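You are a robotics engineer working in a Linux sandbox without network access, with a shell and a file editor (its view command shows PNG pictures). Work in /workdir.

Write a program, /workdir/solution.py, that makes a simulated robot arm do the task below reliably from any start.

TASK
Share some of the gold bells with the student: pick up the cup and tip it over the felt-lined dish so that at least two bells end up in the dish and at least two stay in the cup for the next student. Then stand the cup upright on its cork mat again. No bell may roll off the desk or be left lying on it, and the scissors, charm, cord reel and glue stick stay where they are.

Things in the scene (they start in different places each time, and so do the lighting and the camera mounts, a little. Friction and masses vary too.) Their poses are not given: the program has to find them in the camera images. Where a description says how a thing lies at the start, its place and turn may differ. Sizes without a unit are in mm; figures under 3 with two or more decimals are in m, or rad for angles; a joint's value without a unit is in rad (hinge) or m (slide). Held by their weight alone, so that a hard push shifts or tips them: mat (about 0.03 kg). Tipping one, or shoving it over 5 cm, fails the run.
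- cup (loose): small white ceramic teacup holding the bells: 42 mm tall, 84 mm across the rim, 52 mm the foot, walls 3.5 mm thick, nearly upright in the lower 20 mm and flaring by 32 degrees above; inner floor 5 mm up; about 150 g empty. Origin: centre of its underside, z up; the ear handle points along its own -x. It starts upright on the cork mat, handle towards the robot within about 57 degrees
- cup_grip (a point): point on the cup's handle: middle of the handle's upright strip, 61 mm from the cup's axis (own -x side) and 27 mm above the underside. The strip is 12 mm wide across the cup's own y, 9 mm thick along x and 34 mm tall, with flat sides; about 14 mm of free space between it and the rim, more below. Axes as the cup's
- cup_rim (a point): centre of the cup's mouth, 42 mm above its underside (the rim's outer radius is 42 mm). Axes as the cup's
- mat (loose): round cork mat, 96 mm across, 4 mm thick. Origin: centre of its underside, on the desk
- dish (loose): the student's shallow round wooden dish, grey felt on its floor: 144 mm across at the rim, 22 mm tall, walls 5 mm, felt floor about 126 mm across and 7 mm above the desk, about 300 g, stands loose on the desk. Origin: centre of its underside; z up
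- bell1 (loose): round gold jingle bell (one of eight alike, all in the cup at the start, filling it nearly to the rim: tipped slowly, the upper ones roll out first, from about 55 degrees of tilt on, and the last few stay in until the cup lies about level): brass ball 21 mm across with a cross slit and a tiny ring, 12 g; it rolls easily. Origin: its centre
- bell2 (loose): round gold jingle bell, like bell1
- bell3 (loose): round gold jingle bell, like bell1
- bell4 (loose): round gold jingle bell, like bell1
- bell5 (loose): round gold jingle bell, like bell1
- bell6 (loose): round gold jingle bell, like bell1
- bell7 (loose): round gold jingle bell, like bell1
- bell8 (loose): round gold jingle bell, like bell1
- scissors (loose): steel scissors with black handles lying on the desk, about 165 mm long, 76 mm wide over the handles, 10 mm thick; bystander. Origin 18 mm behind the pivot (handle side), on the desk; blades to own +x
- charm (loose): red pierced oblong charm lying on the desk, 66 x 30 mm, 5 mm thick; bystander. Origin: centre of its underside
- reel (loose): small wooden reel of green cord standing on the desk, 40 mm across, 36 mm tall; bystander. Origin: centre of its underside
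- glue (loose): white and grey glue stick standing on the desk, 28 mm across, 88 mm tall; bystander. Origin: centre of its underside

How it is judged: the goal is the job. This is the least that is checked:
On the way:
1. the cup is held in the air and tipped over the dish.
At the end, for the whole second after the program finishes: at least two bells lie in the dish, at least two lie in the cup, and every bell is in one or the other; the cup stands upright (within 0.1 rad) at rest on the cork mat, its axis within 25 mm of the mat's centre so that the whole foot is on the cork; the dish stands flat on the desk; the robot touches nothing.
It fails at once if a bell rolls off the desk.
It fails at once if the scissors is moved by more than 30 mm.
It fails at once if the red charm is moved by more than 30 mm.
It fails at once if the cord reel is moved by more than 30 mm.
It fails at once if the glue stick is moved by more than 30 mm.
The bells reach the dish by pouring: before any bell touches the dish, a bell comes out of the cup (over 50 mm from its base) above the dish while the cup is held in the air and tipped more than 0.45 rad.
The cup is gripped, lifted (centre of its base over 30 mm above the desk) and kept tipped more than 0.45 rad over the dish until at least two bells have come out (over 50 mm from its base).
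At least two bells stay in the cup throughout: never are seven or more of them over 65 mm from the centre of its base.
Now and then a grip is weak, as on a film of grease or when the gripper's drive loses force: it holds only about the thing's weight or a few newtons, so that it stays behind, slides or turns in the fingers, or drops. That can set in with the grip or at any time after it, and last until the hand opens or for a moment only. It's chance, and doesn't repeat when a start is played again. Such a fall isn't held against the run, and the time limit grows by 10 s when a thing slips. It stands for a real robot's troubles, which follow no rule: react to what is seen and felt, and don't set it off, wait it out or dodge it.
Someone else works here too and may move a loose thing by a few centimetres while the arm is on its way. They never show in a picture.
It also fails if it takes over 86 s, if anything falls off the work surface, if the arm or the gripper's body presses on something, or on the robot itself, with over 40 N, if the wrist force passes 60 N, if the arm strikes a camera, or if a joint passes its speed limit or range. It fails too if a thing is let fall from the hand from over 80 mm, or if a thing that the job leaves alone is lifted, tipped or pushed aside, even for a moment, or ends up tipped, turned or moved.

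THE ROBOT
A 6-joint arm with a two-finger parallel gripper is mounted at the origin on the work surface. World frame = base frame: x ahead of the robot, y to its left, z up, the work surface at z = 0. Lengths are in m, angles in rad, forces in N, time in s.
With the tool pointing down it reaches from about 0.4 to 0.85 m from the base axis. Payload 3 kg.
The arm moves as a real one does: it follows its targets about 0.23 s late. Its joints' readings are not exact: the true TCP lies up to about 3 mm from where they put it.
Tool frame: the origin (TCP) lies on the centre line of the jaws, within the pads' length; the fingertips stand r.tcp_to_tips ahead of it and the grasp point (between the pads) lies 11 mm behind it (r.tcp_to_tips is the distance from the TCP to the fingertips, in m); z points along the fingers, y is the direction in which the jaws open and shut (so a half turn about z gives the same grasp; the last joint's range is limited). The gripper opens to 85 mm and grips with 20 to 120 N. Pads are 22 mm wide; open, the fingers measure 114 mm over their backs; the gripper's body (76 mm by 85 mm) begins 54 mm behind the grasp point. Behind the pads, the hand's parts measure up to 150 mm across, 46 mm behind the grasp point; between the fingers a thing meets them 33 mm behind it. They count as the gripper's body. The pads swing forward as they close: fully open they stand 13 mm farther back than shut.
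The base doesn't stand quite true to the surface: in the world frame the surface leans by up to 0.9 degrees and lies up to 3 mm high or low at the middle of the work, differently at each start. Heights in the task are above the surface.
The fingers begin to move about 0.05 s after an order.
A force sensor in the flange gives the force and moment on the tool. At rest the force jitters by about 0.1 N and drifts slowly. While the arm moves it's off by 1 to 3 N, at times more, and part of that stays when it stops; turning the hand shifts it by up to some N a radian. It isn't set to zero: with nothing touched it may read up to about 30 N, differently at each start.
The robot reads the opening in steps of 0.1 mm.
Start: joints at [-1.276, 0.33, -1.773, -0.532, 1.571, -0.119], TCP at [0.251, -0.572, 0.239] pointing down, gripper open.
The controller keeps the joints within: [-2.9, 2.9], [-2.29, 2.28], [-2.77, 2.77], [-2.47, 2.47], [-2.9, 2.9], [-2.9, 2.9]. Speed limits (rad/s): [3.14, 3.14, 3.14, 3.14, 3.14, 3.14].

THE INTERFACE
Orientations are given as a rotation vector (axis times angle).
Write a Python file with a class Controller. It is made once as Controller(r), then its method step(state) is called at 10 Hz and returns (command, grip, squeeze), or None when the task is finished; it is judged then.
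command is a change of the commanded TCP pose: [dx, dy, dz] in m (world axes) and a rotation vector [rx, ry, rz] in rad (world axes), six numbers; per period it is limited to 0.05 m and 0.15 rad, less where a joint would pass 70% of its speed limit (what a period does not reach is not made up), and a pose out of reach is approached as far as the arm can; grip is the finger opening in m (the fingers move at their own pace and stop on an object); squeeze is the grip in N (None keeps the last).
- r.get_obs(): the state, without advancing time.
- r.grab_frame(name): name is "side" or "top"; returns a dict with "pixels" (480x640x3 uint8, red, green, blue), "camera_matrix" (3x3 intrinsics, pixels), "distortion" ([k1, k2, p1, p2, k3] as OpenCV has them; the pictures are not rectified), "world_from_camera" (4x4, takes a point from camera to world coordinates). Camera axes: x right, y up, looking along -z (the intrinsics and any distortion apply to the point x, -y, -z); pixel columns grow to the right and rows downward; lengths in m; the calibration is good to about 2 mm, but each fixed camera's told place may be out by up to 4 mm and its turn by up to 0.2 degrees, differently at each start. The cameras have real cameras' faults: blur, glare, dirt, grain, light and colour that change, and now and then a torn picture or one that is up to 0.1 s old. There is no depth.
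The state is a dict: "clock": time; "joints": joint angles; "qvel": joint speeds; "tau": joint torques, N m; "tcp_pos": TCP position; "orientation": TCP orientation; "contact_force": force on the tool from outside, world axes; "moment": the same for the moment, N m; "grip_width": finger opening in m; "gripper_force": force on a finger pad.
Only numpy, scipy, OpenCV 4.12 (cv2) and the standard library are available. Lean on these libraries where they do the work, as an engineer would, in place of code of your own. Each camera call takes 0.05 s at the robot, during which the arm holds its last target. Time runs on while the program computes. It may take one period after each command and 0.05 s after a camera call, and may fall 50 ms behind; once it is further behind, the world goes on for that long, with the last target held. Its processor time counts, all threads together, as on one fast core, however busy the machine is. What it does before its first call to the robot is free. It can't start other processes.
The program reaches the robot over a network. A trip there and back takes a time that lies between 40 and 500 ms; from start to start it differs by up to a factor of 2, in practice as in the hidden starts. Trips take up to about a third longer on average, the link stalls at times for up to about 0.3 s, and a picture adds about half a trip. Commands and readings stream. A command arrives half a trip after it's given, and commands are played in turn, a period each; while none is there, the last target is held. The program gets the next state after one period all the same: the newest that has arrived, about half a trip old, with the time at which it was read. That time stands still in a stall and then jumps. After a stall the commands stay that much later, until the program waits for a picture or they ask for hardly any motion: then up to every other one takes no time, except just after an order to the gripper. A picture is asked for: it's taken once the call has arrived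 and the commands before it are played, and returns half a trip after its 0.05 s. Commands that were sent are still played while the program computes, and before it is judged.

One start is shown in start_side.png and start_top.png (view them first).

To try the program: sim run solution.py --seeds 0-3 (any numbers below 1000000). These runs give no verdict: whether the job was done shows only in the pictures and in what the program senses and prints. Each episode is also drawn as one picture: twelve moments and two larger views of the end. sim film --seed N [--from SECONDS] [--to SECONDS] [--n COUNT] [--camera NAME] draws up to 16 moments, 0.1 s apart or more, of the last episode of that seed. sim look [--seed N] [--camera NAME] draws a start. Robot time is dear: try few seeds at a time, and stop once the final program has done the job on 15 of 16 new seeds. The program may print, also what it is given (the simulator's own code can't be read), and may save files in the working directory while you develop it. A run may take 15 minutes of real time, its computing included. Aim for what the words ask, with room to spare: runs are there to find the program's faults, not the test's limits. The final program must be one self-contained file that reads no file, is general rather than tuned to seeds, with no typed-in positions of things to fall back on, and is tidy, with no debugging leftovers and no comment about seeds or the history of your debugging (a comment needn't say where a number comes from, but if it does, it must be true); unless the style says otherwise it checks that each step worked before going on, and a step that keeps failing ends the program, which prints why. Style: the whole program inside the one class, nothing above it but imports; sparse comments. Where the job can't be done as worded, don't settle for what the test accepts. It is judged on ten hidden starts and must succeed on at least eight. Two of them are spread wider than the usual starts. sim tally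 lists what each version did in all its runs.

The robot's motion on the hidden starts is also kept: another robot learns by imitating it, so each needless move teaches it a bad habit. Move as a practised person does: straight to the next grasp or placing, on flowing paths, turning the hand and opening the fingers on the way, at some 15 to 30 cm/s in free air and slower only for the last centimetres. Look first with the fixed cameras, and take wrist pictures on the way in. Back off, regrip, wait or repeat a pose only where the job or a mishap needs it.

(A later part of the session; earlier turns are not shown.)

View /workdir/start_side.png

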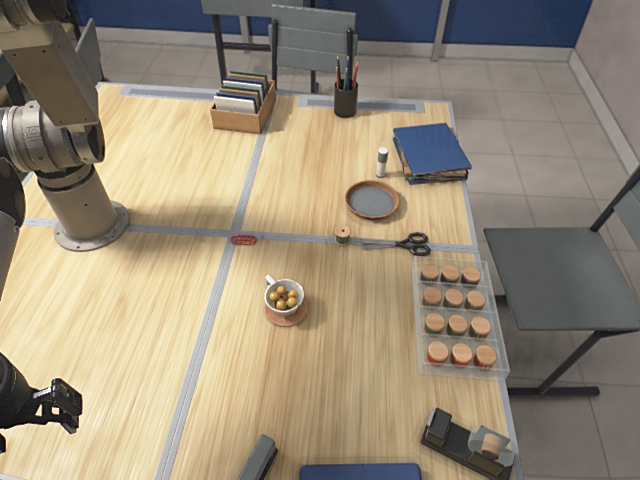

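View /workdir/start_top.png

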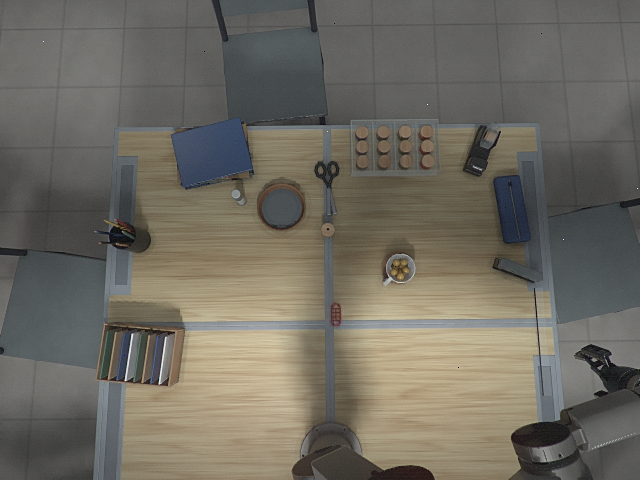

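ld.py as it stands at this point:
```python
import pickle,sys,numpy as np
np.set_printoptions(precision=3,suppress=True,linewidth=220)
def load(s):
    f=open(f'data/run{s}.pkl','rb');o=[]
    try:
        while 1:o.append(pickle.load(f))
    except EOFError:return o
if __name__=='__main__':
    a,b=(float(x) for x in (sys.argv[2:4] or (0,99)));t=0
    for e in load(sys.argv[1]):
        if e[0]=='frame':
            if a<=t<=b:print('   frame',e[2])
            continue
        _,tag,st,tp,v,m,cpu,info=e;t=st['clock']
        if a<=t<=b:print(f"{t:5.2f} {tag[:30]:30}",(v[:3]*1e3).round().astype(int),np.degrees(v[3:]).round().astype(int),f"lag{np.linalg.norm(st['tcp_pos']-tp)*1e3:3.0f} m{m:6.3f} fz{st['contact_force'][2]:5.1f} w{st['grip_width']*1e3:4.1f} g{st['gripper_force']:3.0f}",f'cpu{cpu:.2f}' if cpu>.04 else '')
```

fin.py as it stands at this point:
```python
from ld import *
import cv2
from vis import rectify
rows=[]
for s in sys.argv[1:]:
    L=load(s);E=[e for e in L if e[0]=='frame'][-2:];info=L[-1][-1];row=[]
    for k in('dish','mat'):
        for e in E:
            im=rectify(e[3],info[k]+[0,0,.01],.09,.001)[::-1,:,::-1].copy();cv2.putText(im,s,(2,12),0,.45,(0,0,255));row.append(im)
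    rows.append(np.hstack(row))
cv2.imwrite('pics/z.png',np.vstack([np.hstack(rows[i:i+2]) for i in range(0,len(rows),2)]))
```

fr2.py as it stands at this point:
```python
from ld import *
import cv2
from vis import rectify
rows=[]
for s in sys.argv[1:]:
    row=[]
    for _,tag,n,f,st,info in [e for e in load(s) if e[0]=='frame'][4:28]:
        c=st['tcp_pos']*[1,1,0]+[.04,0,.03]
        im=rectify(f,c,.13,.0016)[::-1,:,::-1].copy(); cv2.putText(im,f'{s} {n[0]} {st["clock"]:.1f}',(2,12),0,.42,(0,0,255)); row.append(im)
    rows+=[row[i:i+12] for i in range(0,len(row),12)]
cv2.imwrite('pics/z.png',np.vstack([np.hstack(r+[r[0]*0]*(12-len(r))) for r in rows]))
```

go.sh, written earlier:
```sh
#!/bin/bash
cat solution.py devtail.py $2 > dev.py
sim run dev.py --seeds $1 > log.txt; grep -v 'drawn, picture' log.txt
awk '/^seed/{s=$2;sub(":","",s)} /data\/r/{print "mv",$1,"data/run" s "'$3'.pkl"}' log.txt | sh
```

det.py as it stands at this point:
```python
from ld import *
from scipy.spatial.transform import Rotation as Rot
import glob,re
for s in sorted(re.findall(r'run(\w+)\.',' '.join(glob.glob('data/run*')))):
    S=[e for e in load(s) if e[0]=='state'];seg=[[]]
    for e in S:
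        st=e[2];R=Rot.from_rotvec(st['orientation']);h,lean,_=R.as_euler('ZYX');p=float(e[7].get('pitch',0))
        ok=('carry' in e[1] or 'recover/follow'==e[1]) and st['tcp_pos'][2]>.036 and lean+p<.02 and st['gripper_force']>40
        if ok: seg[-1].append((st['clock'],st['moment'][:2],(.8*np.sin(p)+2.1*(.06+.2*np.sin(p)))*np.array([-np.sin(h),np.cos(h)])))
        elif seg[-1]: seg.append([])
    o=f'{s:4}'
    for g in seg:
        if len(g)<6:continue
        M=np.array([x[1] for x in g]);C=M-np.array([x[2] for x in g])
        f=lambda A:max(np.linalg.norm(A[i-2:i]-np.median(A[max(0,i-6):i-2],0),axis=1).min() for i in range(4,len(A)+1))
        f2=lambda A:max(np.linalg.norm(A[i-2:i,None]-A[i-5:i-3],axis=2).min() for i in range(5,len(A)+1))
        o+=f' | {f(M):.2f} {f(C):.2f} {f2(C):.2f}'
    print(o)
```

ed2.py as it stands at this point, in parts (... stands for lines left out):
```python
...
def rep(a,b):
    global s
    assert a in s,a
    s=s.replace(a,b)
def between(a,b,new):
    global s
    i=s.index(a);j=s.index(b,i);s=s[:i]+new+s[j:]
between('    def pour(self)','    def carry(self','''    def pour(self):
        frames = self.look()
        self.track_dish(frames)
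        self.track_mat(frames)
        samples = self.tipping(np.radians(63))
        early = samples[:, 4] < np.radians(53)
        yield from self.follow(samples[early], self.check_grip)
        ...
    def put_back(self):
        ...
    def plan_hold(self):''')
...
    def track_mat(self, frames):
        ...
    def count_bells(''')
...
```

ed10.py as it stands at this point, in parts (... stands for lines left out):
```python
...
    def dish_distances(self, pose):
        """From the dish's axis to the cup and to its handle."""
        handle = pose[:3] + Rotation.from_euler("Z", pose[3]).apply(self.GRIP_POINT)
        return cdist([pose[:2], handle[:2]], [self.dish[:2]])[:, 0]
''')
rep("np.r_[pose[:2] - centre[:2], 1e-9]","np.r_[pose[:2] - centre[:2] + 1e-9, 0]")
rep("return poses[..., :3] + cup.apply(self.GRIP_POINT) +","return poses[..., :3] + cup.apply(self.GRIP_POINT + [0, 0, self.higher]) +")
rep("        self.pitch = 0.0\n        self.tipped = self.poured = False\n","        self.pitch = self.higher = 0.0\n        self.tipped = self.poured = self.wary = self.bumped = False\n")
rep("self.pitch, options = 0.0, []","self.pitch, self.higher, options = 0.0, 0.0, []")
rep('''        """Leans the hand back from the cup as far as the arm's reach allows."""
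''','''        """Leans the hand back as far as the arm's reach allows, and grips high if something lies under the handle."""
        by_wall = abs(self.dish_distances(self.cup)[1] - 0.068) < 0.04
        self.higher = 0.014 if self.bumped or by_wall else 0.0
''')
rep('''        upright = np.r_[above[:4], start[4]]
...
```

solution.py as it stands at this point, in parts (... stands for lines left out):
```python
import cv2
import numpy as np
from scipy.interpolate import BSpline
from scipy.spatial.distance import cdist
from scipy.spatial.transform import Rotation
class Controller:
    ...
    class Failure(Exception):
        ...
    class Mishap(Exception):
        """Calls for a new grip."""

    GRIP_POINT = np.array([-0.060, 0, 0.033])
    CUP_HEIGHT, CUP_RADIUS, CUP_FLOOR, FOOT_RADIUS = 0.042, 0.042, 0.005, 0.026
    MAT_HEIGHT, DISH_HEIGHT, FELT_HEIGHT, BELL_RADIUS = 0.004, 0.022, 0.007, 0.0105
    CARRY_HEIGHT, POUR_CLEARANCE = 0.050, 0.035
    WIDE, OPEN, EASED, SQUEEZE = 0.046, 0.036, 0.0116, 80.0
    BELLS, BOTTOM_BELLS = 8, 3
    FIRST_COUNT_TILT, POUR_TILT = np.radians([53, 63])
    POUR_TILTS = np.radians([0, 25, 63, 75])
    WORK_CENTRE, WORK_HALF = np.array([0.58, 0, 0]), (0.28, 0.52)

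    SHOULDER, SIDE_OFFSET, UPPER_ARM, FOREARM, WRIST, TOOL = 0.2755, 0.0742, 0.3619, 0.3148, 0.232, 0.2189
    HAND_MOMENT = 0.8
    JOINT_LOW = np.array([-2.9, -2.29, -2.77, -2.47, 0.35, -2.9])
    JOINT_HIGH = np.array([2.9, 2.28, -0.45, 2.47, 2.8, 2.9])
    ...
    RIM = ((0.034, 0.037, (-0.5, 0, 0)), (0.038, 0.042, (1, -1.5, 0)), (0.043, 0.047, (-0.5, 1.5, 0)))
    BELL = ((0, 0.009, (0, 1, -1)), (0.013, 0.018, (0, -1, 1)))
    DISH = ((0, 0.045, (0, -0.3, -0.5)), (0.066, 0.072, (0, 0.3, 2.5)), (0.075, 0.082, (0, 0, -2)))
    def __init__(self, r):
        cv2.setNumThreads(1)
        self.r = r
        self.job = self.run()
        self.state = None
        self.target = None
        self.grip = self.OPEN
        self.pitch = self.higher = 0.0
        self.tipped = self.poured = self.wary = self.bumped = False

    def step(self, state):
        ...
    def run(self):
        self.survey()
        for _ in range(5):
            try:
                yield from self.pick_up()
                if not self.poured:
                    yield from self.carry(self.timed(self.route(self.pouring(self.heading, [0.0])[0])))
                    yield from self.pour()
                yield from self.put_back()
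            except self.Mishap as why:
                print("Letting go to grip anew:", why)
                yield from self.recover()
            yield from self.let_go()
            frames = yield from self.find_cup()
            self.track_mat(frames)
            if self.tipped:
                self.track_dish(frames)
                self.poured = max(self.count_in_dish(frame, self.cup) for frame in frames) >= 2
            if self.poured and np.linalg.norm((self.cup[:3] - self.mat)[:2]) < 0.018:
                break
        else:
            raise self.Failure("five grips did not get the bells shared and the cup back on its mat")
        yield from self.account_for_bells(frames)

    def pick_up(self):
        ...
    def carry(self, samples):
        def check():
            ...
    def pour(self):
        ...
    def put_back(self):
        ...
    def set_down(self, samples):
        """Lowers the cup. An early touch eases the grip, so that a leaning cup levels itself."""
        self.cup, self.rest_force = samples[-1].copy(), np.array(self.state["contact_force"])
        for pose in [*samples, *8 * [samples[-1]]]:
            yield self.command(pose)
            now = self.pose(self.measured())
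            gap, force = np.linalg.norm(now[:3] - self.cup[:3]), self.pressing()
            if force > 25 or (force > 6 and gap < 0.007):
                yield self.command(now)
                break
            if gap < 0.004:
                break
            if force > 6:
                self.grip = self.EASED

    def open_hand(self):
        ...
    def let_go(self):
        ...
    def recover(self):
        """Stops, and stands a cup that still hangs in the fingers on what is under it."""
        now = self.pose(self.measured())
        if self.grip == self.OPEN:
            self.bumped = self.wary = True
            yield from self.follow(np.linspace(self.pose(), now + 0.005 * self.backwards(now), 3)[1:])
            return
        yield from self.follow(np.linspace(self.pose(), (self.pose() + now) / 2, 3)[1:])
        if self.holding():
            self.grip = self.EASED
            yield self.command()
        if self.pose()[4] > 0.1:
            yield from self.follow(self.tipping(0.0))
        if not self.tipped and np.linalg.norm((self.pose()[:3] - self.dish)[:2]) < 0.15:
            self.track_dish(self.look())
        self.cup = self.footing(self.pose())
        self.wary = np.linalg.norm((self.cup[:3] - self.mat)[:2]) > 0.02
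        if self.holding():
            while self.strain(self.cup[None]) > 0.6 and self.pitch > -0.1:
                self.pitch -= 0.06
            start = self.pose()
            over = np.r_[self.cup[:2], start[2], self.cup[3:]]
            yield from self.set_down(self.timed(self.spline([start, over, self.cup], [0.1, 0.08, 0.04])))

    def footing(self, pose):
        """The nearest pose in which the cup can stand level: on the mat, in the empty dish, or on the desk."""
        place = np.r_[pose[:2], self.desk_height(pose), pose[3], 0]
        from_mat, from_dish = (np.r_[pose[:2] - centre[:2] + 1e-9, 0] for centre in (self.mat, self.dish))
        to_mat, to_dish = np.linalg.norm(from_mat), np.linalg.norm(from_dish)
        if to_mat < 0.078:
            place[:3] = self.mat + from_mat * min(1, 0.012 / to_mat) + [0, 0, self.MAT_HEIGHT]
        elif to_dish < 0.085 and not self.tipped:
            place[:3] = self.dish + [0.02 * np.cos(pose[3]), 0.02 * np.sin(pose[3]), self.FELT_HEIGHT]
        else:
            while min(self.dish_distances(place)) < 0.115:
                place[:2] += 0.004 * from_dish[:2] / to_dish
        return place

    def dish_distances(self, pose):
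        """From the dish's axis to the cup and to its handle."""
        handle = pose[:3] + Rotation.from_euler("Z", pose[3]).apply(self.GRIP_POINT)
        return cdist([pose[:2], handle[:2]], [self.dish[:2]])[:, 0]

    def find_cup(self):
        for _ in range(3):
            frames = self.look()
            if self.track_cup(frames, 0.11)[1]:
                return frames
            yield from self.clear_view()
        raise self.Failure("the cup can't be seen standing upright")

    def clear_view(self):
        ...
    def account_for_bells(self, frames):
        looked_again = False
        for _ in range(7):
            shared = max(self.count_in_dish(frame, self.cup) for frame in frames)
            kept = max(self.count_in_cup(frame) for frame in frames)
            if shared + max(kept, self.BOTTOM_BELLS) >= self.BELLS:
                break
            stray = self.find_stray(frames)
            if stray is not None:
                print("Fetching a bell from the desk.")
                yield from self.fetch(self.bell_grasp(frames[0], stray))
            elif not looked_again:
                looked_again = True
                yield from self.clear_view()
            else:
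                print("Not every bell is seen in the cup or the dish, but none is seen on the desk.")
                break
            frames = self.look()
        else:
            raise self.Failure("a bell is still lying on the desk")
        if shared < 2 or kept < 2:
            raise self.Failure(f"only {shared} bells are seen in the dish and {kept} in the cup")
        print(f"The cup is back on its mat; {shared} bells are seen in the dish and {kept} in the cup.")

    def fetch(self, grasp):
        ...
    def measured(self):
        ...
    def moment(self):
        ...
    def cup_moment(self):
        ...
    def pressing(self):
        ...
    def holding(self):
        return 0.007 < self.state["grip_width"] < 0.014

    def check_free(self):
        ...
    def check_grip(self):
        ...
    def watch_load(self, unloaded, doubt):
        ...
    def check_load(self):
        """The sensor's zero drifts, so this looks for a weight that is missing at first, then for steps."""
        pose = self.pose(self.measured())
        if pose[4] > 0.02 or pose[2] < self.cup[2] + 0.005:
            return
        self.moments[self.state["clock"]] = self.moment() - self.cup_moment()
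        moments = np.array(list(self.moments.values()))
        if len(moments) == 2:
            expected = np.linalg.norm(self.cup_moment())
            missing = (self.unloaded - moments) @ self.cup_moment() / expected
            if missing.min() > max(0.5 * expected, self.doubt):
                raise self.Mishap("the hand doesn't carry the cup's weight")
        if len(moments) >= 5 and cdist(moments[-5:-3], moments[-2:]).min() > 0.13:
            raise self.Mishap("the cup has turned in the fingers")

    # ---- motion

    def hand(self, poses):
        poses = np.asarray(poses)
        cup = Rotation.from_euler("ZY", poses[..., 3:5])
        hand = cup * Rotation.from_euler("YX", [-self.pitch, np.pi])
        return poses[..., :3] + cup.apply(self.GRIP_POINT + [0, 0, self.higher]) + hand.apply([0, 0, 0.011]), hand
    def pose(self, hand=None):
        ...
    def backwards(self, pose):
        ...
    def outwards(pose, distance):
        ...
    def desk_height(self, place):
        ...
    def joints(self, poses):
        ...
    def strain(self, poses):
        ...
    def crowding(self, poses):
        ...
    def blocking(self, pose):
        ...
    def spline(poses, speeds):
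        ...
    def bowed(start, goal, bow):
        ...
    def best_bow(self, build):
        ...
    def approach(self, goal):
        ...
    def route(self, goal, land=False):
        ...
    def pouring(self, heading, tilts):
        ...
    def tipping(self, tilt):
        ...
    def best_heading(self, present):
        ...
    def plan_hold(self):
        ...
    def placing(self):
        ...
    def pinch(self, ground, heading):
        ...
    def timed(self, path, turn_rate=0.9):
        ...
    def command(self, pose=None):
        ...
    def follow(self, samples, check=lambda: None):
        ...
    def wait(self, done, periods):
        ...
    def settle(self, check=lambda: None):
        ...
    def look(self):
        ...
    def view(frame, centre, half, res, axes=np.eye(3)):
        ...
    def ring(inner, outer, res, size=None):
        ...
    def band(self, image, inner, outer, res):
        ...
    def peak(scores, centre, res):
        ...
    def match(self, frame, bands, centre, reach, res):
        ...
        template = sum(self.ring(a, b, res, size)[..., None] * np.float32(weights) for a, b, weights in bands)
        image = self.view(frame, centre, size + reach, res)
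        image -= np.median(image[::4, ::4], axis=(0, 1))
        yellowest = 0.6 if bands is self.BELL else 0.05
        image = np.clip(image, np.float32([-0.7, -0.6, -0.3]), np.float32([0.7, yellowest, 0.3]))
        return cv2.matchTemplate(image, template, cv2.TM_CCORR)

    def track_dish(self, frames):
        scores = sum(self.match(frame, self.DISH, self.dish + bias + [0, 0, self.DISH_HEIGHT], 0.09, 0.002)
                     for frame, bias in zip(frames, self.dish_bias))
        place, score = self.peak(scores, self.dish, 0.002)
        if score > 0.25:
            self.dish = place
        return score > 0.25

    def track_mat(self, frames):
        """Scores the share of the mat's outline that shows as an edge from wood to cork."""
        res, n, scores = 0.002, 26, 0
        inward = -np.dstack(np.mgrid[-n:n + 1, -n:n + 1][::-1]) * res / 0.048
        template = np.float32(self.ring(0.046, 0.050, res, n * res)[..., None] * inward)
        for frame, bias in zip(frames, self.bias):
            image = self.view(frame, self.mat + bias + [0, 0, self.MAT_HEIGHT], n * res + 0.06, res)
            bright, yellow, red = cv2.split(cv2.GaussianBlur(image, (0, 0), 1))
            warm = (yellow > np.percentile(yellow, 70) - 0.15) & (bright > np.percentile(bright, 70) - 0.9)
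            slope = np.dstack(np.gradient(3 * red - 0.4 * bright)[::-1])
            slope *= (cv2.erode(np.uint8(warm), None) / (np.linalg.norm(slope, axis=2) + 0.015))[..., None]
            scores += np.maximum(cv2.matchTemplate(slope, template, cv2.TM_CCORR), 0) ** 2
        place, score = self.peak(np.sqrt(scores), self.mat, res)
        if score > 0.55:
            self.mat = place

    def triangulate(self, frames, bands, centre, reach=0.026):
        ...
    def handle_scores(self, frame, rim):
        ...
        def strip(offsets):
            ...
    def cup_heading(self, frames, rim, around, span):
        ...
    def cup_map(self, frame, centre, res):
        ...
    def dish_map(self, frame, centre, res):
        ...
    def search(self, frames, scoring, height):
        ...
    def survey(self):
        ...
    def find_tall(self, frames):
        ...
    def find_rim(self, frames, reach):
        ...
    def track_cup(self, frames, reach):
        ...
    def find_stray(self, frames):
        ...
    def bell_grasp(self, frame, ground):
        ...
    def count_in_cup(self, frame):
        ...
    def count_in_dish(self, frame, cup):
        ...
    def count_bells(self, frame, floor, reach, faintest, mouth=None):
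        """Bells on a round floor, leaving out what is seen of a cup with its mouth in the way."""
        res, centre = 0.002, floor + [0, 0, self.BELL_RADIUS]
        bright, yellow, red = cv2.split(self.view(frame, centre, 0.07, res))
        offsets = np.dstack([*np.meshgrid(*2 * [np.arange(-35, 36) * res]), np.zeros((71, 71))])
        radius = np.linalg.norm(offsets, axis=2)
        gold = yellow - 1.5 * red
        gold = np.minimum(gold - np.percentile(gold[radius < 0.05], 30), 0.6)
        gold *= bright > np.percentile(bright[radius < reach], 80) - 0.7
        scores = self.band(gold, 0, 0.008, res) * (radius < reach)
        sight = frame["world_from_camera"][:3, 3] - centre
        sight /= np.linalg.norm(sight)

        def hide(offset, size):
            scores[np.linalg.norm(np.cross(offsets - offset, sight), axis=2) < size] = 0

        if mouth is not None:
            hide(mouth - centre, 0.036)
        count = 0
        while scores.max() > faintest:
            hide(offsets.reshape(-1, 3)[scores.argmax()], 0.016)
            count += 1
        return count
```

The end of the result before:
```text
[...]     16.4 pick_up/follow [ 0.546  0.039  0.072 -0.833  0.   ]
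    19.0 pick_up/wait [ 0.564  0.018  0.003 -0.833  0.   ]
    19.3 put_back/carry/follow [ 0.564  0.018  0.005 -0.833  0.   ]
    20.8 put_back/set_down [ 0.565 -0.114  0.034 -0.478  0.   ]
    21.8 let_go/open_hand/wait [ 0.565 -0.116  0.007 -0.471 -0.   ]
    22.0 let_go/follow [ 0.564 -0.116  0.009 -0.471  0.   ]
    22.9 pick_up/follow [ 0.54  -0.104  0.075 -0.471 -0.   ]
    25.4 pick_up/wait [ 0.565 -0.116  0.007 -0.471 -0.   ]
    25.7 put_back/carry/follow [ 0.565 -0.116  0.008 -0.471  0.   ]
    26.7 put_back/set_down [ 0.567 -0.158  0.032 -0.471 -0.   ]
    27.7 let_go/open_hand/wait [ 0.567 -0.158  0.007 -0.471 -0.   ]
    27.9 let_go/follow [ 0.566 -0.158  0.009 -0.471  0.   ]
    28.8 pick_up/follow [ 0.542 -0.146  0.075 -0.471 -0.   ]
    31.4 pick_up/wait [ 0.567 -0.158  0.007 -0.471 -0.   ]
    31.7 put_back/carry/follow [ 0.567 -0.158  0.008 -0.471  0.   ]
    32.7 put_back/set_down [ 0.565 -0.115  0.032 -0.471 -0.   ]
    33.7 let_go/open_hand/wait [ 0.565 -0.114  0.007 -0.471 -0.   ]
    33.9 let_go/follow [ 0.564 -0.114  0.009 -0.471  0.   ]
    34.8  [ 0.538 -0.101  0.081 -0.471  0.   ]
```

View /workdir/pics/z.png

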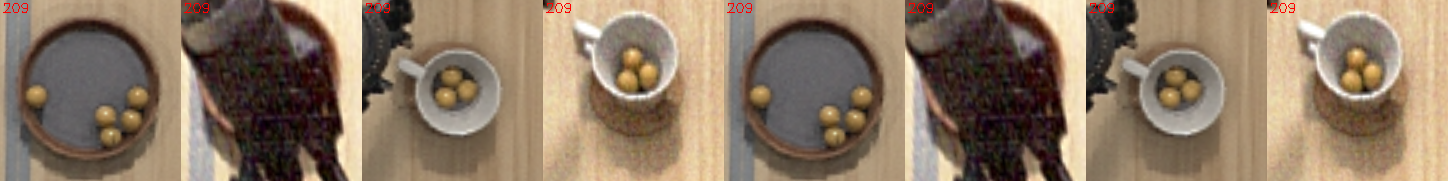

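```bash
cd /workdir; cat > det2.py <<'E'
from ld import *
from scipy.spatial.transform import Rotation as Rot
import glob,re,cv2
runs=sorted(re.findall(r'run(\w+)\.',' '.join(glob.glob('data/run*'))))
def stat(C,q,mode):
    o=[]
    for i in range(5,len(C)+1):
        d=C[i-2:i,None]-C[i-5:i-3];dq=q[i-2:i,None]-q[i-5:i-3]
        if mode=='raw':v=np.linalg.norm(d,axis=2)
        elif mode=='fit':
            a=np.diff(q[:i-3]);m=np.diff(C[:i-3],axis=0);a=a[-8:];m=m[-8:]
            v=np.linalg.norm(d-dq[...,None]*(a@m/(a@a+.01)),axis=2)
        else:v=np.linalg.norm(d,axis=2)-mode*abs(dq)
        o.append(v.min())
    return max(o)
rows=[]
for s in runs:
    seg=[[]]
    for e in [e for e in load(s) if e[0]=='state']:
        st=e[2];R=Rot.from_rotvec(st['orientation']);h,lean,_=R.as_euler('ZYX');p=float(e[7].get('pitch',0))
        ok=('carry' in e[1] or 'recover/follow'==e[1]) and st['tcp_pos'][2]>.036 and lean+p<.02 and st['gripper_force']>40
        if ok: seg[-1].append(np.r_[st['moment'][:2]-(.8*np.sin(p)+2.1*(.06+.2*np.sin(p)))*np.array([-np.sin(h),np.cos(h)]),st['joints'][5]])
        elif seg[-1]: seg.append([])
    for g in seg:
        if len(g)>=6: g=np.array(g);rows.append([stat(g[:,:2],g[:,2],m) for m in('raw','fit',.2,.35)]+[s])
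for r in sorted(rows,reverse=True)[:12]:print(np.round(r[:4],2),r[4])
print(len(rows))
src=open('solution.py').read().replace("        if score > 0.55:\n            self.mat = place","        return place-self.mat,score,np.sqrt(scores)[27:34,27:34].max()")
g={};exec(src,g);c=g['Controller'](None)
for s in runs:
    L=load(s);E=[e for e in L if e[0]=='frame']
    if len(E)<6:continue
    o=''
    for a,b in zip(E[2:],E[3:]):
        if a[2]=='top' and 'pick' not in a[1]:
            c.mat=L[-1][-1]['mat'];c.bias=a[5]['bias'];d,v,v0=c.track_mat([a[3],b[3]]);o+=f' | {np.linalg.norm(d)*1e3:2.0f} {v:.2f} {v0:.2f}'
    print(f'{s:4}',o)
E
python3 det2.py
```

```text
[0.23 0.21 0.21 0.2 ] 10i
[0.22 0.22 0.19 0.17] 9i
[0.18 0.19 0.14 0.12] 1i
[0.17 0.44 0.15 0.13] 7i
[0.14 0.17 0.09 0.05] 209
[0.09 0.09 0.09 0.08] 9i
[0.09 0.08 0.07 0.05] 209
[0.09 0.08 0.06 0.05] 2
[0.08 0.08 0.08 0.07] 2i
[0.08 0.08 0.08 0.07] 0
[0.08 0.09 0.04 0.01] 209
[0.07 0.07 0.04 0.01] 39
70
0     |  0 1.10 1.10 |  0 0.58 0.58 |  4 0.50 0.50
1     |  2 1.23 1.23 |  2 0.61 0.61
10    |  2 0.99 0.99 |  4 0.58 0.58
100   |  0 1.09 1.09 |  3 0.54 0.54
101   |  0 1.08 1.08 |  0 0.49 0.49
102   |  0 1.14 1.14 |  4 0.54 0.54
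103   |  2 1.17 1.17 |  3 0.58 0.58
104   |  0 1.14 1.14 |  0 0.51 0.51
105   |  9 1.19 1.17 |  7 0.68 0.68
106   |  2 1.05 1.05 |  3 0.55 0.55
107   |  2 1.14 1.14 |  0 0.71 0.71
10i   |  0 0.99 0.99 |  0 1.00 1.00 |  2 0.60 0.60 |  2 0.57 0.57
11    |  3 1.19 1.19 |  3 0.47 0.47
1i    |  2 1.23 1.23 |  2 1.23 1.23 |  2 0.61 0.61
2     |  4 0.99 0.99 |  4 0.53 0.53
209   |  3 1.17 1.17 |  3 1.16 1.16 | 40 0.58 0.57 |  6 0.58 0.58 |  0 0.62 0.62
24    |  0 1.10 1.10 |  0 0.48 0.48
28    |  3 1.08 1.08 |  0 0.57 0.57
2i    |  6 0.81 0.81 |  2 1.11 1.11 |  0 0.61 0.61
3     |  0 1.22 1.22 |  2 0.57 0.57
31    |  0 0.94 0.94 |  0 0.45 0.45
39    |  0 1.09 1.09 |  2 0.51 0.51
3i    |  0 0.63 0.63 |  0 1.22 1.22 |  2 0.56 0.56
4     |  0 0.98 0.98 |  2 0.64 0.64
40    |  0 1.17 1.17 |  3 0.47 0.47
5     |  0 1.14 1.14 |  0 0.62 0.62
5i    |  4 1.14 1.14 |  4 1.12 1.12 |  4 0.61 0.61
6     |  2 0.99 0.99 |  3 0.60 0.60
6i    |  2 0.97 0.97 |  0 0.84 0.84 |  2 0.84 0.84 |  3 0.52 0.52
7     |  0 1.18 1.18 |  0 0.54 0.54
7i    |  0 1.18 1.18 |  0 1.18 1.18 |  0 1.18 1.18 |  0 1.18 1.18 |  2 0.51 0.51
8     | 32 0.68 0.20 | 24 0.39 0.34 | 36 0.38 0.27
9     |  0 1.19 1.19 |  2 0.58 0.58
9i    |  0 1.18 1.18 |  0 1.19 1.19 |  0 0.61 0.61
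```

```bash
cd /workdir; cat > ed11.py <<'E'
exec(open('ed2.py').read().split("between('    def pour")[0])
between('        self.moments[self.state','    # ---- motion','''        self.moments[self.state["clock"]] = np.r_[self.moment() - self.cup_moment(), self.state["joints"][5]]
        moments, wrist = np.hsplit(np.array(list(self.moments.values())), [2])
        if len(moments) == 2:
            expected = np.linalg.norm(self.cup_moment())
            missing = (self.unloaded - moments) @ self.cup_moment() / expected
            if missing.min() > max(0.5 * expected, self.doubt):
                raise self.Mishap("the hand doesn't carry the cup's weight")
        if len(moments) >= 5:
            drift = 0.2 * cdist(wrist[-5:-3], wrist[-2:])
            if (cdist(moments[-5:-3], moments[-2:]) - drift).min() > 0.125:
                raise self.Mishap("the cup has turned in the fingers")

''')
rep('''        place, score = self.peak(np.sqrt(scores), self.mat, res)
        if score > 0.55:
            self.mat = place
''','''        far, far_score = self.peak(np.sqrt(scores), self.mat, res)
        near, near_score = self.peak(np.sqrt(scores[21:-21, 21:-21]), self.mat, res)
        if far_score > max(0.62, 1.5 * near_score):
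            self.mat = far
        elif near_score > 0.6:
            self.mat = near
''')
rep('''        gold *= bright > np.percentile(bright[radius < reach], 80) - 0.7
''','''        darkest = max(np.percentile(bright[radius < reach], 80) - 0.7,
                      np.log(np.percentile(frame["pixels"][::8, ::8], 75) + 10) - 1.2)
        gold *= cv2.blur(bright, (3, 3)) > darkest
''')
rep("        return count\n","        return count if count <= self.BELLS else 0\n")
open('solution.py','w').write(s)
E
python3 ed11.py; python3 - <<'E'
from ld import *
import glob,re
from solution import Controller as C
from scipy.spatial.transform import Rotation as Rot
for s in sorted(re.findall(r'run(\w+)\.',' '.join(glob.glob('data/run*')))):
    L=load(s);c=C(None);i=L[-1][-1]
    if 'dish' not in i:continue
    c.dish=i['dish'];c.cup=i['cup'];E=[e for e in L if e[0]=='frame'];P=[]
    for e in E:
        if e[1].startswith('pour') and e[2]=='side':
            c.pitch=float(e[5]['pitch']);v=c.pose((e[4]['tcp_pos'],Rot.from_rotvec(e[4]['orientation'])));P.append((round(np.degrees(v[4])),c.count_in_dish(e[3],v)))
    print(f'{s:4}',[c.count_in_dish(e[3],c.cup) for e in E[-2:]],[c.count_in_cup(e[3]) for e in E[-2:]],P)
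E
```

```text
0    [5, 5] [0, 2] [(63, 4)]
1    [4, 5] [3, 3] [(63, 4)]
10   [5, 5] [4, 2] [(62, 5)]
100  [5, 5] [3, 2] [(50, 0), (63, 3)]
101  [5, 5] [3, 3] [(50, 1), (63, 5)]
102  [5, 5] [2, 2] [(50, 0), (63, 5)]
103  [5, 5] [3, 3] [(50, 0), (63, 6)]
104  [5, 5] [3, 2] [(49, 0), (62, 5)]
105  [5, 5] [3, 2] [(50, 1), (63, 5)]
106  [5, 2] [3, 3] [(49, 0), (63, 4)]
107  [5, 5] [4, 1] [(50, 0), (63, 5)]
10i  [5, 5] [3, 2] [(49, 0), (63, 4)]
11   [1, 5] [3, 3] [(63, 5)]
1i   [5, 5] [3, 3] [(50, 0), (63, 5)]
2    [5, 5] [3, 3] [(63, 5)]
209  [5, 0] [3, 3] [(50, 0), (63, 5)]
24   [5, 5] [3, 3] [(50, 0), (63, 5)]
28   [5, 5] [3, 2] [(49, 0), (63, 5)]
2i   [5, 5] [3, 2] [(50, 0), (63, 5)]
3    [5, 5] [3, 3] [(63, 5)]
31   [5, 5] [3, 3] [(51, 4), (52, 5)]
39   [2, 5] [0, 3] [(50, 1), (63, 5)]
3i   [5, 5] [3, 3] [(50, 0), (63, 5)]
4    [5, 5] [3, 3] [(62, 6)]
40   [5, 5] [3, 2] [(50, 0), (63, 5)]
5    [5, 5] [3, 2] [(62, 4)]
5i   [5, 5] [3, 3] [(49, 0), (62, 5)]
6    [5, 5] [3, 2] [(62, 4)]
6i   [5, 5] [3, 2] [(50, 3), (52, 5)]
7    [5, 5] [3, 3] [(62, 5)]
7i   [5, 5] [3, 4] [(49, 0), (63, 5)]
8    [5, 5] [3, 2] [(63, 5)]
9    [5, 4] [3, 3] [(63, 5)]
9i   [5, 4] [4, 3] [(50, 0), (63, 5)]
```

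```bash
cd /workdir; cat > ed12.py <<'E'
exec(open('ed2.py').read().split("between('    def pour")[0])
rep('''            if shared + max(kept, self.BOTTOM_BELLS) >= self.BELLS:
                break
            stray = self.find_stray(frames)
''','''            all_poured = shared >= self.UPPER_BELLS
            stray = self.find_stray(frames) if self.jostled or not all_poured else None
''')
rep('''            elif not looked_again:''','''            elif all_poured or shared + kept >= self.BELLS:
                break
            elif not looked_again:''')
rep("BELLS, BOTTOM_BELLS = 8, 3","BELLS, UPPER_BELLS = 8, 5")
rep("self.tipped = self.poured = self.wary = self.bumped = False","self.tipped = self.poured = False\n        self.jostled = self.bumped = self.wary = False")
rep('''        now = self.pose(self.measured())
        if self.grip == self.OPEN:''','''        now, self.jostled = self.pose(self.measured()), True
        if self.grip == self.OPEN:''')
open('solution.py','w').write(s)
E
python3 ed12.py; ./go.sh 209; sed -i 's/CUPS={0:/CUPS={209:(.557,-.108),0:/' inj.tpl
sed "s/__CFG__/{209:('put_back',3,99,1,.0119),1:('carry',0,99,1,.0119),11:('put_back',6,99,1,.0125)}/" inj.tpl > inj.py; ./go.sh 209,1,11 inj.py i; python3 fin.py 209 209i 1i 11i
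```

View /workdir/pics/z.png

```text
seed 209: ran (17.47 s, 0.08 s of it while the program computed)
  peaks (forces smoothed over 0.04 s; joint_speed as a share of its limit): {'wrist_N': 4.38, 'joint_speed': 0.39}
  printed:
    data/r21406_25146.pkl
    The cup is back on its mat; 7 bells are seen in the dish and 3 in the cup.
    {'cup': [0.565, -0.116, 0.007, -0.471, 0.0], 'dish': [0.424, 0.124, 0.003], 'mat': [0.565, -0.116, 0.004], 'pitch': 0.384, 'heading': -1.047}
1 run
seed 209: ran (26.73 s, 0.13 s of it while the program computed)
  peaks (forces smoothed over 0.04 s; joint_speed as a share of its limit): {'wrist_N': 6.29, 'joint_speed': 0.39}
  printed:
    data/r22652_25173.pkl
      INJECT ('put_back', 3, 99, 1, 0.0119) 12.3 [ 0.443  0.126  0.053 -0.944  0.   ]
    Letting go to grip anew: the cup has turned in the fingers
    Stopped: the dish can't be seen under the cup
    {'cup': [0.563, -0.116, 0.007, -0.471, 0.0], 'dish': [0.426, 0.124, 0.003], 'mat': [0.563, -0.116, 0.004], 'pitch': 0.384, 'heading': -1.047}
seed 1: ran (24.81 s, 0.14 s of it while the program computed)
  peaks (forces smoothed over 0.04 s; joint_speed as a share of its limit): {'wrist_N': 6.25, 'joint_speed': 0.34}
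  printed:
    data/r22653_25173.pkl
      INJECT ('carry', 0, 99, 1, 0.0119) 4.1 [ 0.453 -0.248  0.001 -0.401 -0.   ]
    Letting go to grip anew: the hand doesn't carry the cup's weight
    The cup is back on its mat; 5 bells are seen in the dish and 3 in the cup.
    {'cup': [0.465, -0.256, -0.001, -0.401, 0.0], 'dish': [0.614, 0.356, -0.007], 'mat': [0.465, -0.256, -0.004], 'pitch': 0.14, 'heading': -0.785}
seed 11: ran (23.58 s, 0.07 s of it while the program computed)
  peaks (forces smoothed over 0.04 s; joint_speed as a share of its limit): {'wrist_N': 32.53, 'joint_speed': 0.28}
  printed:
    data/r22655_25173.pkl
      INJECT ('put_back', 6, 99, 1, 0.0125) 13.3 [ 0.479 -0.16   0.048  0.629  0.   ]
    Letting go to grip anew: the cup has turned in the fingers
    Stopped: the cup can't be seen standing upright
    {'cup': [0.544, -0.092, -0.002, 0.61, 0.0], 'dish': [0.422, -0.218, -0.002], 'mat': [0.589, 0.065, -0.001], 'pitch': 0.384, 'heading': 0.785}
3 run
```

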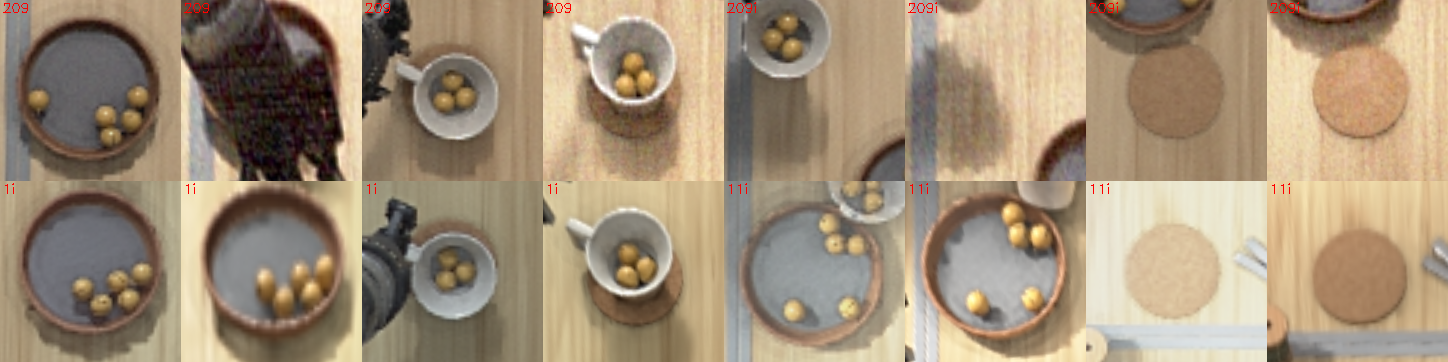

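```bash
cd /workdir; cat > ed13.py <<'E'
exec(open('ed2.py').read().split("between('    def pour")[0])
rep("if not self.tipped and np.linalg.norm((self.pose()[:3] - self.dish)[:2]) < 0.15:","if self.dish_distances(self.pose())[0] < 0.15:")
between('        place = np.r_[pose[:2], self.desk_height(pose)','    def dish_distances','''        place = np.r_[pose[:2], 0, pose[3], 0]
        ahead = np.array([np.cos(pose[3]), np.sin(pose[3])])
        from_mat, from_dish = (pose[:2] - centre[:2] + 1e-9 for centre in (self.mat, self.dish))
        to_mat, to_dish = np.linalg.norm(from_mat), np.linalg.norm(from_dish)
        if to_mat < 0.078:
            place[:2] = self.mat[:2] + from_mat * min(1, 0.012 / to_mat)
        elif to_dish < 0.085 and not self.tipped:
            place[:2] = self.dish[:2] + 0.02 * ahead
        else:
            way = -ahead if to_dish < 0.075 else from_dish / to_dish  # pulled backwards, the foot rides over the wall
            while min(self.dish_distances(place)) < 0.115:
                place[:2] += 0.004 * way
        place[2] = self.ground_height(place)
        return place

    def ground_height(self, pose):
        if np.linalg.norm(pose[:2] - self.mat[:2]) < 0.045:
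            return self.mat[2] + self.MAT_HEIGHT
        if np.linalg.norm(pose[:2] - self.dish[:2]) < 0.045:
            return self.dish[2] + self.FELT_HEIGHT
        return self.desk_height(pose)

''')
rep('''            if self.track_cup(frames, 0.11)[1]:
                return frames
''','''            moved, seen = self.track_cup(frames, 0.25 if self.jostled else 0.06)
            if moved:
                self.cup[2] = self.ground_height(self.cup)
            if seen:
                return frames
''')
between('    def track_dish','    def track_mat','''    def track_dish(self, frames):
        reach = 0.2 if self.jostled else 0.09
        scores = sum(self.match(frame, self.DISH, self.dish + bias + [0, 0, self.DISH_HEIGHT], reach, 0.002)
                     for frame, bias in zip(frames, self.dish_bias))
        place, score = self.peak(scores, self.dish, 0.002)
        seen = score > (0.25 if np.linalg.norm(place - self.dish) < 0.05 else 0.45)
        if seen:
            self.dish = place
        return seen

''')
rep('''            if self.tipped:
                self.track_dish(frames)
''','''            if self.tipped and self.track_dish(frames):
''')
between("        gold = yellow - 1.5 * red\n","        scores = self.band(gold",'''        darkest = max(np.percentile(bright[radius < reach], 80) - 0.7,
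                      np.log(np.percentile(frame["pixels"][::8, ::8], 75) + 10) - 1.2)
        lit = cv2.blur(bright, (5, 5)) > darkest
        if lit[radius < reach].mean() < 0.4:
            return 0
        gold = yellow - 1.5 * red
        gold = np.minimum(gold - np.percentile(gold[(radius < 0.05) & lit], 30), 0.6) * lit
''')
open('solution.py','w').write(s)
E
python3 ed13.py; cat > cnt.py <<'E'
from ld import *
import glob,re,time
from solution import Controller as C
from scipy.spatial.transform import Rotation as Rot
for s in sorted(re.findall(r'run(\w+)\.',' '.join(glob.glob('data/run*')))):
    L=load(s);c=C(None);i=L[-1][-1]
    if 'dish' not in i:continue
    c.dish=i['dish'];c.cup=i['cup'];c.bias=i['bias'];c.dish_bias=i['bias'];E=[e for e in L if e[0]=='frame'];P=[];F=[e[3] for e in E[-2:]]
    for e in E:
        if e[1].startswith('pour') and e[2]=='side':
            c.pitch=float(e[5]['pitch']);v=c.pose((e[4]['tcp_pos'],Rot.from_rotvec(e[4]['orientation'])));P.append((round(np.degrees(v[4])),c.count_in_dish(e[3],v)))
    t=time.process_time();p,v=c.find_rim(F,.25);t=time.process_time()-t
    o=[c.count_in_dish(f,c.cup) for f in F],[c.count_in_cup(f) for f in F];c.jostled=True;ok=c.track_dish(F)
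    print(f'{s:4}',*o,P,((p-c.cup[:3])[:2]*1e3).round(),round(v,2),round(t,2),ok,((c.dish-i['dish'])[:2]*1e3).round())
E
python3 cnt.py; ./go.sh 209,11 inj.py i; python3 fr2.py 209i 11i
```

View /workdir/pics/z.png

```text
0    [5, 6] [0, 2] [(63, 4)] [0. 2.] 0.32 0.07 True [2. 0.]
1    [4, 5] [3, 3] [(63, 4)] [0. 0.] 0.74 0.07 True [-2.  6.]
10   [5, 5] [4, 2] [(62, 5)] [1. 2.] 0.49 0.07 True [ 2. -2.]
100  [5, 5] [3, 2] [(50, 0), (63, 3)] [ 1. -2.] 0.67 0.07 True [0. 0.]
101  [5, 5] [3, 3] [(50, 1), (63, 5)] [1. 0.] 0.57 0.07 True [0. 0.]
102  [5, 5] [2, 2] [(50, 0), (63, 5)] [0. 0.] 0.33 0.07 True [0. 0.]
103  [5, 5] [3, 3] [(50, 0), (63, 5)] [1. 2.] 0.64 0.07 True [4. 2.]
104  [5, 5] [3, 2] [(49, 0), (62, 5)] [0. 2.] 0.52 0.07 True [0. 0.]
105  [5, 5] [3, 2] [(50, 1), (63, 5)] [3. 2.] 0.56 0.07 True [2. 2.]
106  [5, 2] [3, 3] [(49, 0), (63, 4)] [0. 0.] 0.5 0.07 True [2. 0.]
107  [5, 5] [4, 1] [(50, 0), (63, 5)] [ 0. -2.] 0.66 0.06 True [ 0. -2.]
10i  [5, 5] [3, 2] [(49, 0), (63, 4)] [0. 2.] 0.6 0.06 True [ 2. -2.]
11   [1, 5] [3, 3] [(63, 5)] [0. 2.] 0.37 0.07 True [0. 0.]
11i  [2, 5] [0, 0] [(50, 0), (63, 4)] [-129. -153.] 0.19 0.07 True [ 0. -2.]
1i   [5, 5] [3, 3] [(50, 0), (63, 4)] [2. 3.] 0.76 0.07 True [ 0. -2.]
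2    [5, 5] [3, 3] [(63, 5)] [1. 3.] 0.57 0.07 True [2. 2.]
209  [5, 0] [3, 3] [(50, 0), (63, 5)] [1. 0.] 0.75 0.07 True [0. 0.]
209i [1, 0] [0, 0] [(50, 0), (63, 5)] [-28. 114.] 0.19 0.07 True [ 110. -114.]
24   [5, 5] [3, 3] [(50, 0), (63, 5)] [0. 0.] 0.61 0.07 True [ 0. -4.]
28   [5, 5] [3, 2] [(49, 0), (63, 5)] [0. 0.] 0.52 0.07 True [0. 0.]
2i   [5, 5] [3, 2] [(50, 0), (63, 5)] [1. 3.] 0.52 0.07 True [2. 2.]
3    [5, 5] [3, 3] [(63, 5)] [ 1. -2.] 0.64 0.08 True [ 0. -2.]
31   [5, 5] [3, 3] [(51, 4), (52, 5)] [2. 0.] 0.33 0.07 True [ 0. -2.]
39   [2, 5] [0, 3] [(50, 1), (63, 5)] [0. 0.] 0.44 0.07 True [0. 0.]
3i   [5, 5] [3, 3] [(50, 0), (63, 5)] [ 1. -3.] 0.61 0.07 True [2. 0.]
4    [5, 5] [3, 3] [(62, 0)] [  2. -12.] 0.54 0.07 True [ 0. -2.]
40   [5, 5] [3, 2] [(50, 0), (63, 5)] [0. 0.] 0.47 0.07 True [0. 0.]
5    [5, 5] [3, 3] [(62, 5)] [-12.  -6.] 0.54 0.07 True [0. 2.]
5i   [5, 5] [3, 4] [(49, 0), (62, 5)] [0. 0.] 0.53 0.07 True [-4. -4.]
6    [5, 5] [3, 2] [(62, 4)] [ 3. 15.] 0.71 0.07 True [ 2. -2.]
6i   [5, 5] [3, 2] [(50, 3), (52, 5)] [3. 0.] 0.72 0.06 True [2. 0.]
7    [5, 5] [3, 3] [(62, 5)] [2. 3.] 0.69 0.07 True [2. 2.]
7i   [5, 4] [3, 4] [(49, 0), (63, 5)] [0. 0.] 0.54 0.06 True [0. 0.]
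8    [5, 5] [3, 2] [(63, 5)] [1. 0.] 0.59 0.07 True [0. 4.]
9    [5, 4] [3, 3] [(63, 5)] [3. 0.] 0.59 0.07 True [4. 2.]
9i   [5, 3] [3, 3] [(50, 0), (63, 5)] [0. 0.] 0.62 0.07 True [2. 0.]
seed 209: ran (26.49 s, 0.33 s of it while the program computed)
  peaks (forces smoothed over 0.04 s; joint_speed as a share of its limit): {'wrist_N': 7.26, 'joint_speed': 0.39}
  printed:
    data/r26859_25258.pkl
      INJECT ('put_back', 3, 99, 1, 0.0119) 12.3 [ 0.443  0.126  0.053 -0.944  0.   ]
    Letting go to grip anew: the cup has turned in the fingers
    The cup is back on its mat; 5 bells are seen in the dish and 3 in the cup.
    {'cup': [0.565, -0.116, 0.007, -0.471, 0.0], 'dish': [0.468, 0.094, 0.003], 'mat': [0.565, -0.116, 0.004], 'pitch': 0.384}
seed 11: stopped at 16.11 s: the force at the wrist passed 60 N (16.11 s, 0.1 s of it while the program computed)
  peaks (forces smoothed over 0.04 s; joint_speed as a share of its limit): {'wrist_N': 60.12, 'joint_speed': 0.28}
  printed:
    data/r26860_25258.pkl
      INJECT ('put_back', 6, 99, 1, 0.0125) 13.3 [ 0.479 -0.16   0.048  0.629  0.   ]
    Letting go to grip anew: the cup has turned in the fingers
2 run
```

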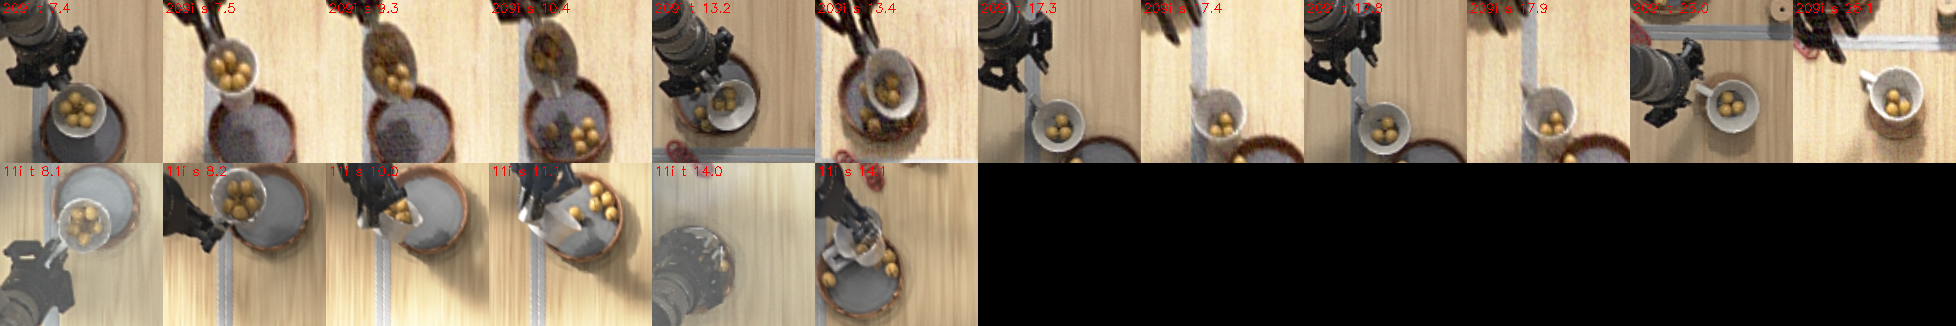

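```bash
cd /workdir; cat > ed14.py <<'E'
exec(open('ed2.py').read().split("between('    def pour")[0])
rep('''        return 0.007 < self.state["grip_width"] < 0.014''','''        return 0.007 < self.state["grip_width"] < 0.014 and self.state["gripper_force"] > 0.3''')
rep("if force > 25 or (force > 6 and gap < 0.007):","if force > 18 or (force > 6 and gap < 0.007) or not self.holding():")
rep("[0.1, 0.08, 0.04]","[0.1, 0.06, 0.03]")
open('solution.py','w').write(s)
E
python3 ed14.py; sed "s/__CFG__/{11:('put_back',6,99,0,.0125),10:('carry',14,3,1,.0119)}/" inj.tpl > inj.py; ./go.sh 11,10 inj.py i; python3 fr2.py 11i 10i; awk 'length>120' solution.py
```

View /workdir/pics/z.png

```text
seed 11: ran (21.61 s, 0.27 s of it while the program computed)
  peaks (forces smoothed over 0.04 s; joint_speed as a share of its limit): {'wrist_N': 4.18, 'joint_speed': 0.28}
  printed:
    data/r29473_25317.pkl
      INJECT ('put_back', 6, 99, 0, 0.0125) 13.3 [ 0.479 -0.16   0.048  0.629  0.   ]
    Letting go to grip anew: the handle is not between the fingers
    Stopped: the cup can't be seen standing upright
    {'cup': [0.322, -0.28, -0.002, 0.637, 0.0], 'dish': [0.422, -0.218, -0.002], 'mat': [0.589, 0.065, -0.001], 'pitch': 0.384, 'heading': 0.785}
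seed 10: ran (31.25 s, 0.59 s of it while the program computed)
  peaks (forces smoothed over 0.04 s; joint_speed as a share of its limit): {'wrist_N': 18.14, 'joint_speed': 0.49}
  printed:
    data/r29474_25317.pkl
      INJECT ('carry', 14, 3, 1, 0.0119) 7.1 [0.552 0.052 0.053 0.208 0.   ]
    Letting go to grip anew: the cup has turned in the fingers
    Letting go to grip anew: the handle is not between the fingers
    Letting go to grip anew: the handle is not between the fingers
    Letting go to grip anew: the handle is not between the fingers
    Letting go to grip anew: the handle is not between the fingers
    Stopped: five grips did not get the bells shared and the cup back on its mat
    {'cup': [0.507, 0.017, 0.003, 0.211, 0.0], 'dish': [0.546, -0.218, 0.001], 'mat': [0.577, 0.217, 0.004], 'pitch': 0.0, 'heading': 0.524}
2 run
```

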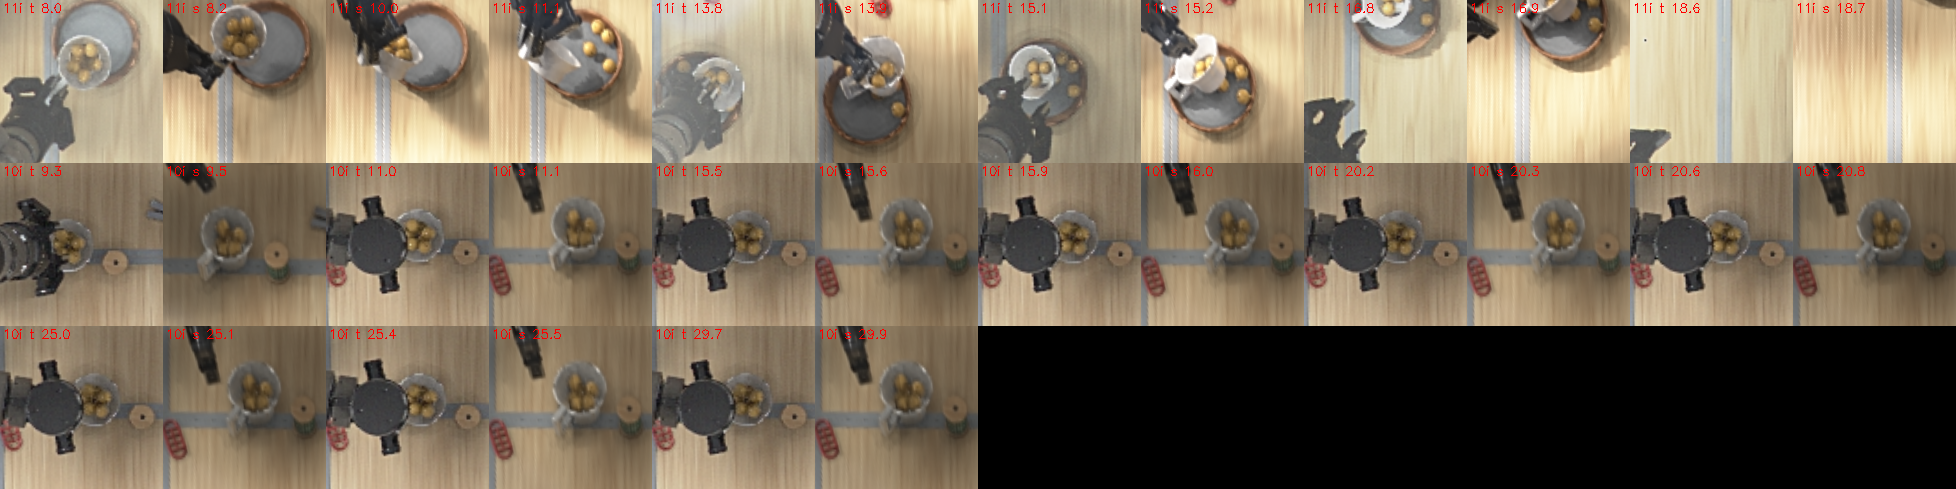

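```bash
cd /workdir; python3 ld.py 10i 7.2 8.8; python3 - <<'E'
from ld import *
from solution import Controller as C
L=load('11i');E=[e for e in L if e[0]=='frame'];c=C(None);c.bias=E[-1][5]['bias']
for k in(-6,-4,-2):
    F=[E[k][3],E[k+1][3]]
    for z in(-.002,.005,.012):
        c.cup=np.r_[E[-1][5]['dish'][:2],z,0,0];p,v=c.find_rim(F,.07);print(k,z,p,round(v,2),c.cup_heading(F,p,.6,90))
L=load('10i');E=[e for e in L if e[0]=='frame'];c.bias=E[-1][5]['bias'];c.cup=E[-1][5]['cup']
for k in(4,6):
    F=[E[k][3],E[k+1][3]];p,v=c.find_rim(F,.07);print(p,v,c.cup_heading(F,p,.2,90))
E
```

```text
 7.23 carry/follow                   [548  30  53] [12  0] lag 82 m 0.000 fz 10.9 w11.0 g 78 
 7.33 carry/follow                   [543   8  53] [12  0] lag 83 m 0.000 fz 14.0 w11.9 g 78 
 7.43 recover/follow                 [547  23  54] [12  0] lag 45 m 0.000 fz 18.2 w11.9 g 78 
 7.53 recover/follow                 [550  37  55] [12  0] lag  8 m 0.000 fz 17.5 w11.5 g 19 
 7.63 recover                        [550  37  55] [12  0] lag  9 m 0.000 fz 14.6 w10.2 g 79 
 7.73 recover/set_down               [550  37  53] [12  0] lag 12 m 0.000 fz 15.8 w10.9 g 55 
 7.83 recover/set_down               [550  37  49] [12  0] lag 12 m 0.000 fz 20.8 w11.7 g 16 
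 7.93 recover/set_down               [550  37  44] [12  0] lag 13 m 0.000 fz 28.1 w11.7 g 17 
 8.03 recover/set_down               [548  33  55] [12  0] lag  0 m 0.000 fz 34.3 w11.7 g 19 
 8.13 let_go/open_hand/wait          [548  33  55] [12  0] lag  3 m 0.000 fz 25.6 w11.7 g 17 
 8.23 let_go/open_hand/wait          [548  33  55] [12  0] lag  5 m 0.000 fz 15.6 w12.2 g  0 
 8.33 let_go/follow                  [548  33  57] [12  0] lag  7 m 0.000 fz 14.3 w26.2 g  0 
 8.43 let_go/follow                  [546  33  61] [12  0] lag  9 m 0.000 fz 15.0 w35.9 g  0 
 8.53 let_go/follow                  [544  32  68] [12  0] lag 14 m 0.000 fz 14.3 w36.0 g  0 
 8.63 let_go/follow                  [542  31  79] [12  0] lag 23 m 0.000 fz 14.9 w36.0 g  0 
 8.73 let_go/follow                  [541  31  92] [12  0] lag 32 m 0.000 fz 13.6 w36.0 g  0 
-6 -0.002 [ 0.421 -0.251  0.04 ] 0.2 (np.float64(-0.19198621771937624), np.float64(0.3198334062239627))
-6 0.005 [ 0.422 -0.256  0.047] 0.2 (np.float64(-0.20943951023931956), np.float64(0.374853247764923))
-6 0.012 [ 0.424 -0.259  0.054] 0.2 (np.float64(-0.19198621771937624), np.float64(0.3230385351331294))
-4 -0.002 [ 0.421 -0.251  0.04 ] 0.21 (np.float64(-0.6457718232379019), np.float64(0.3950288948245977))
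-4 0.005 [ 0.422 -0.256  0.047] 0.21 (np.float64(-0.6806784082777885), np.float64(0.5663810413912032))
-4 0.012 [ 0.424 -0.26   0.054] 0.21 (np.float64(-0.7330382858376184), np.float64(0.565843420955124))
-2 -0.002 [ 0.421 -0.251  0.04 ] 0.2 (np.float64(-0.6457718232379019), np.float64(0.393065284198973))
-2 0.005 [ 0.422 -0.256  0.047] 0.2 (np.float64(-0.6806784082777885), np.float64(0.5500885399946018))
-2 0.012 [ 0.424 -0.259  0.054] 0.19 (np.float64(-0.7155849933176751), np.float64(0.5147000541023763))
[0.507 0.019 0.045] 0.37655067443847656 (np.float64(1.5533430342749532), np.float64(0.3166918682471207))
[0.507 0.019 0.045] 0.3912770748138428 (np.float64(0.8028514559173916), np.float64(0.4392633753132096))
```

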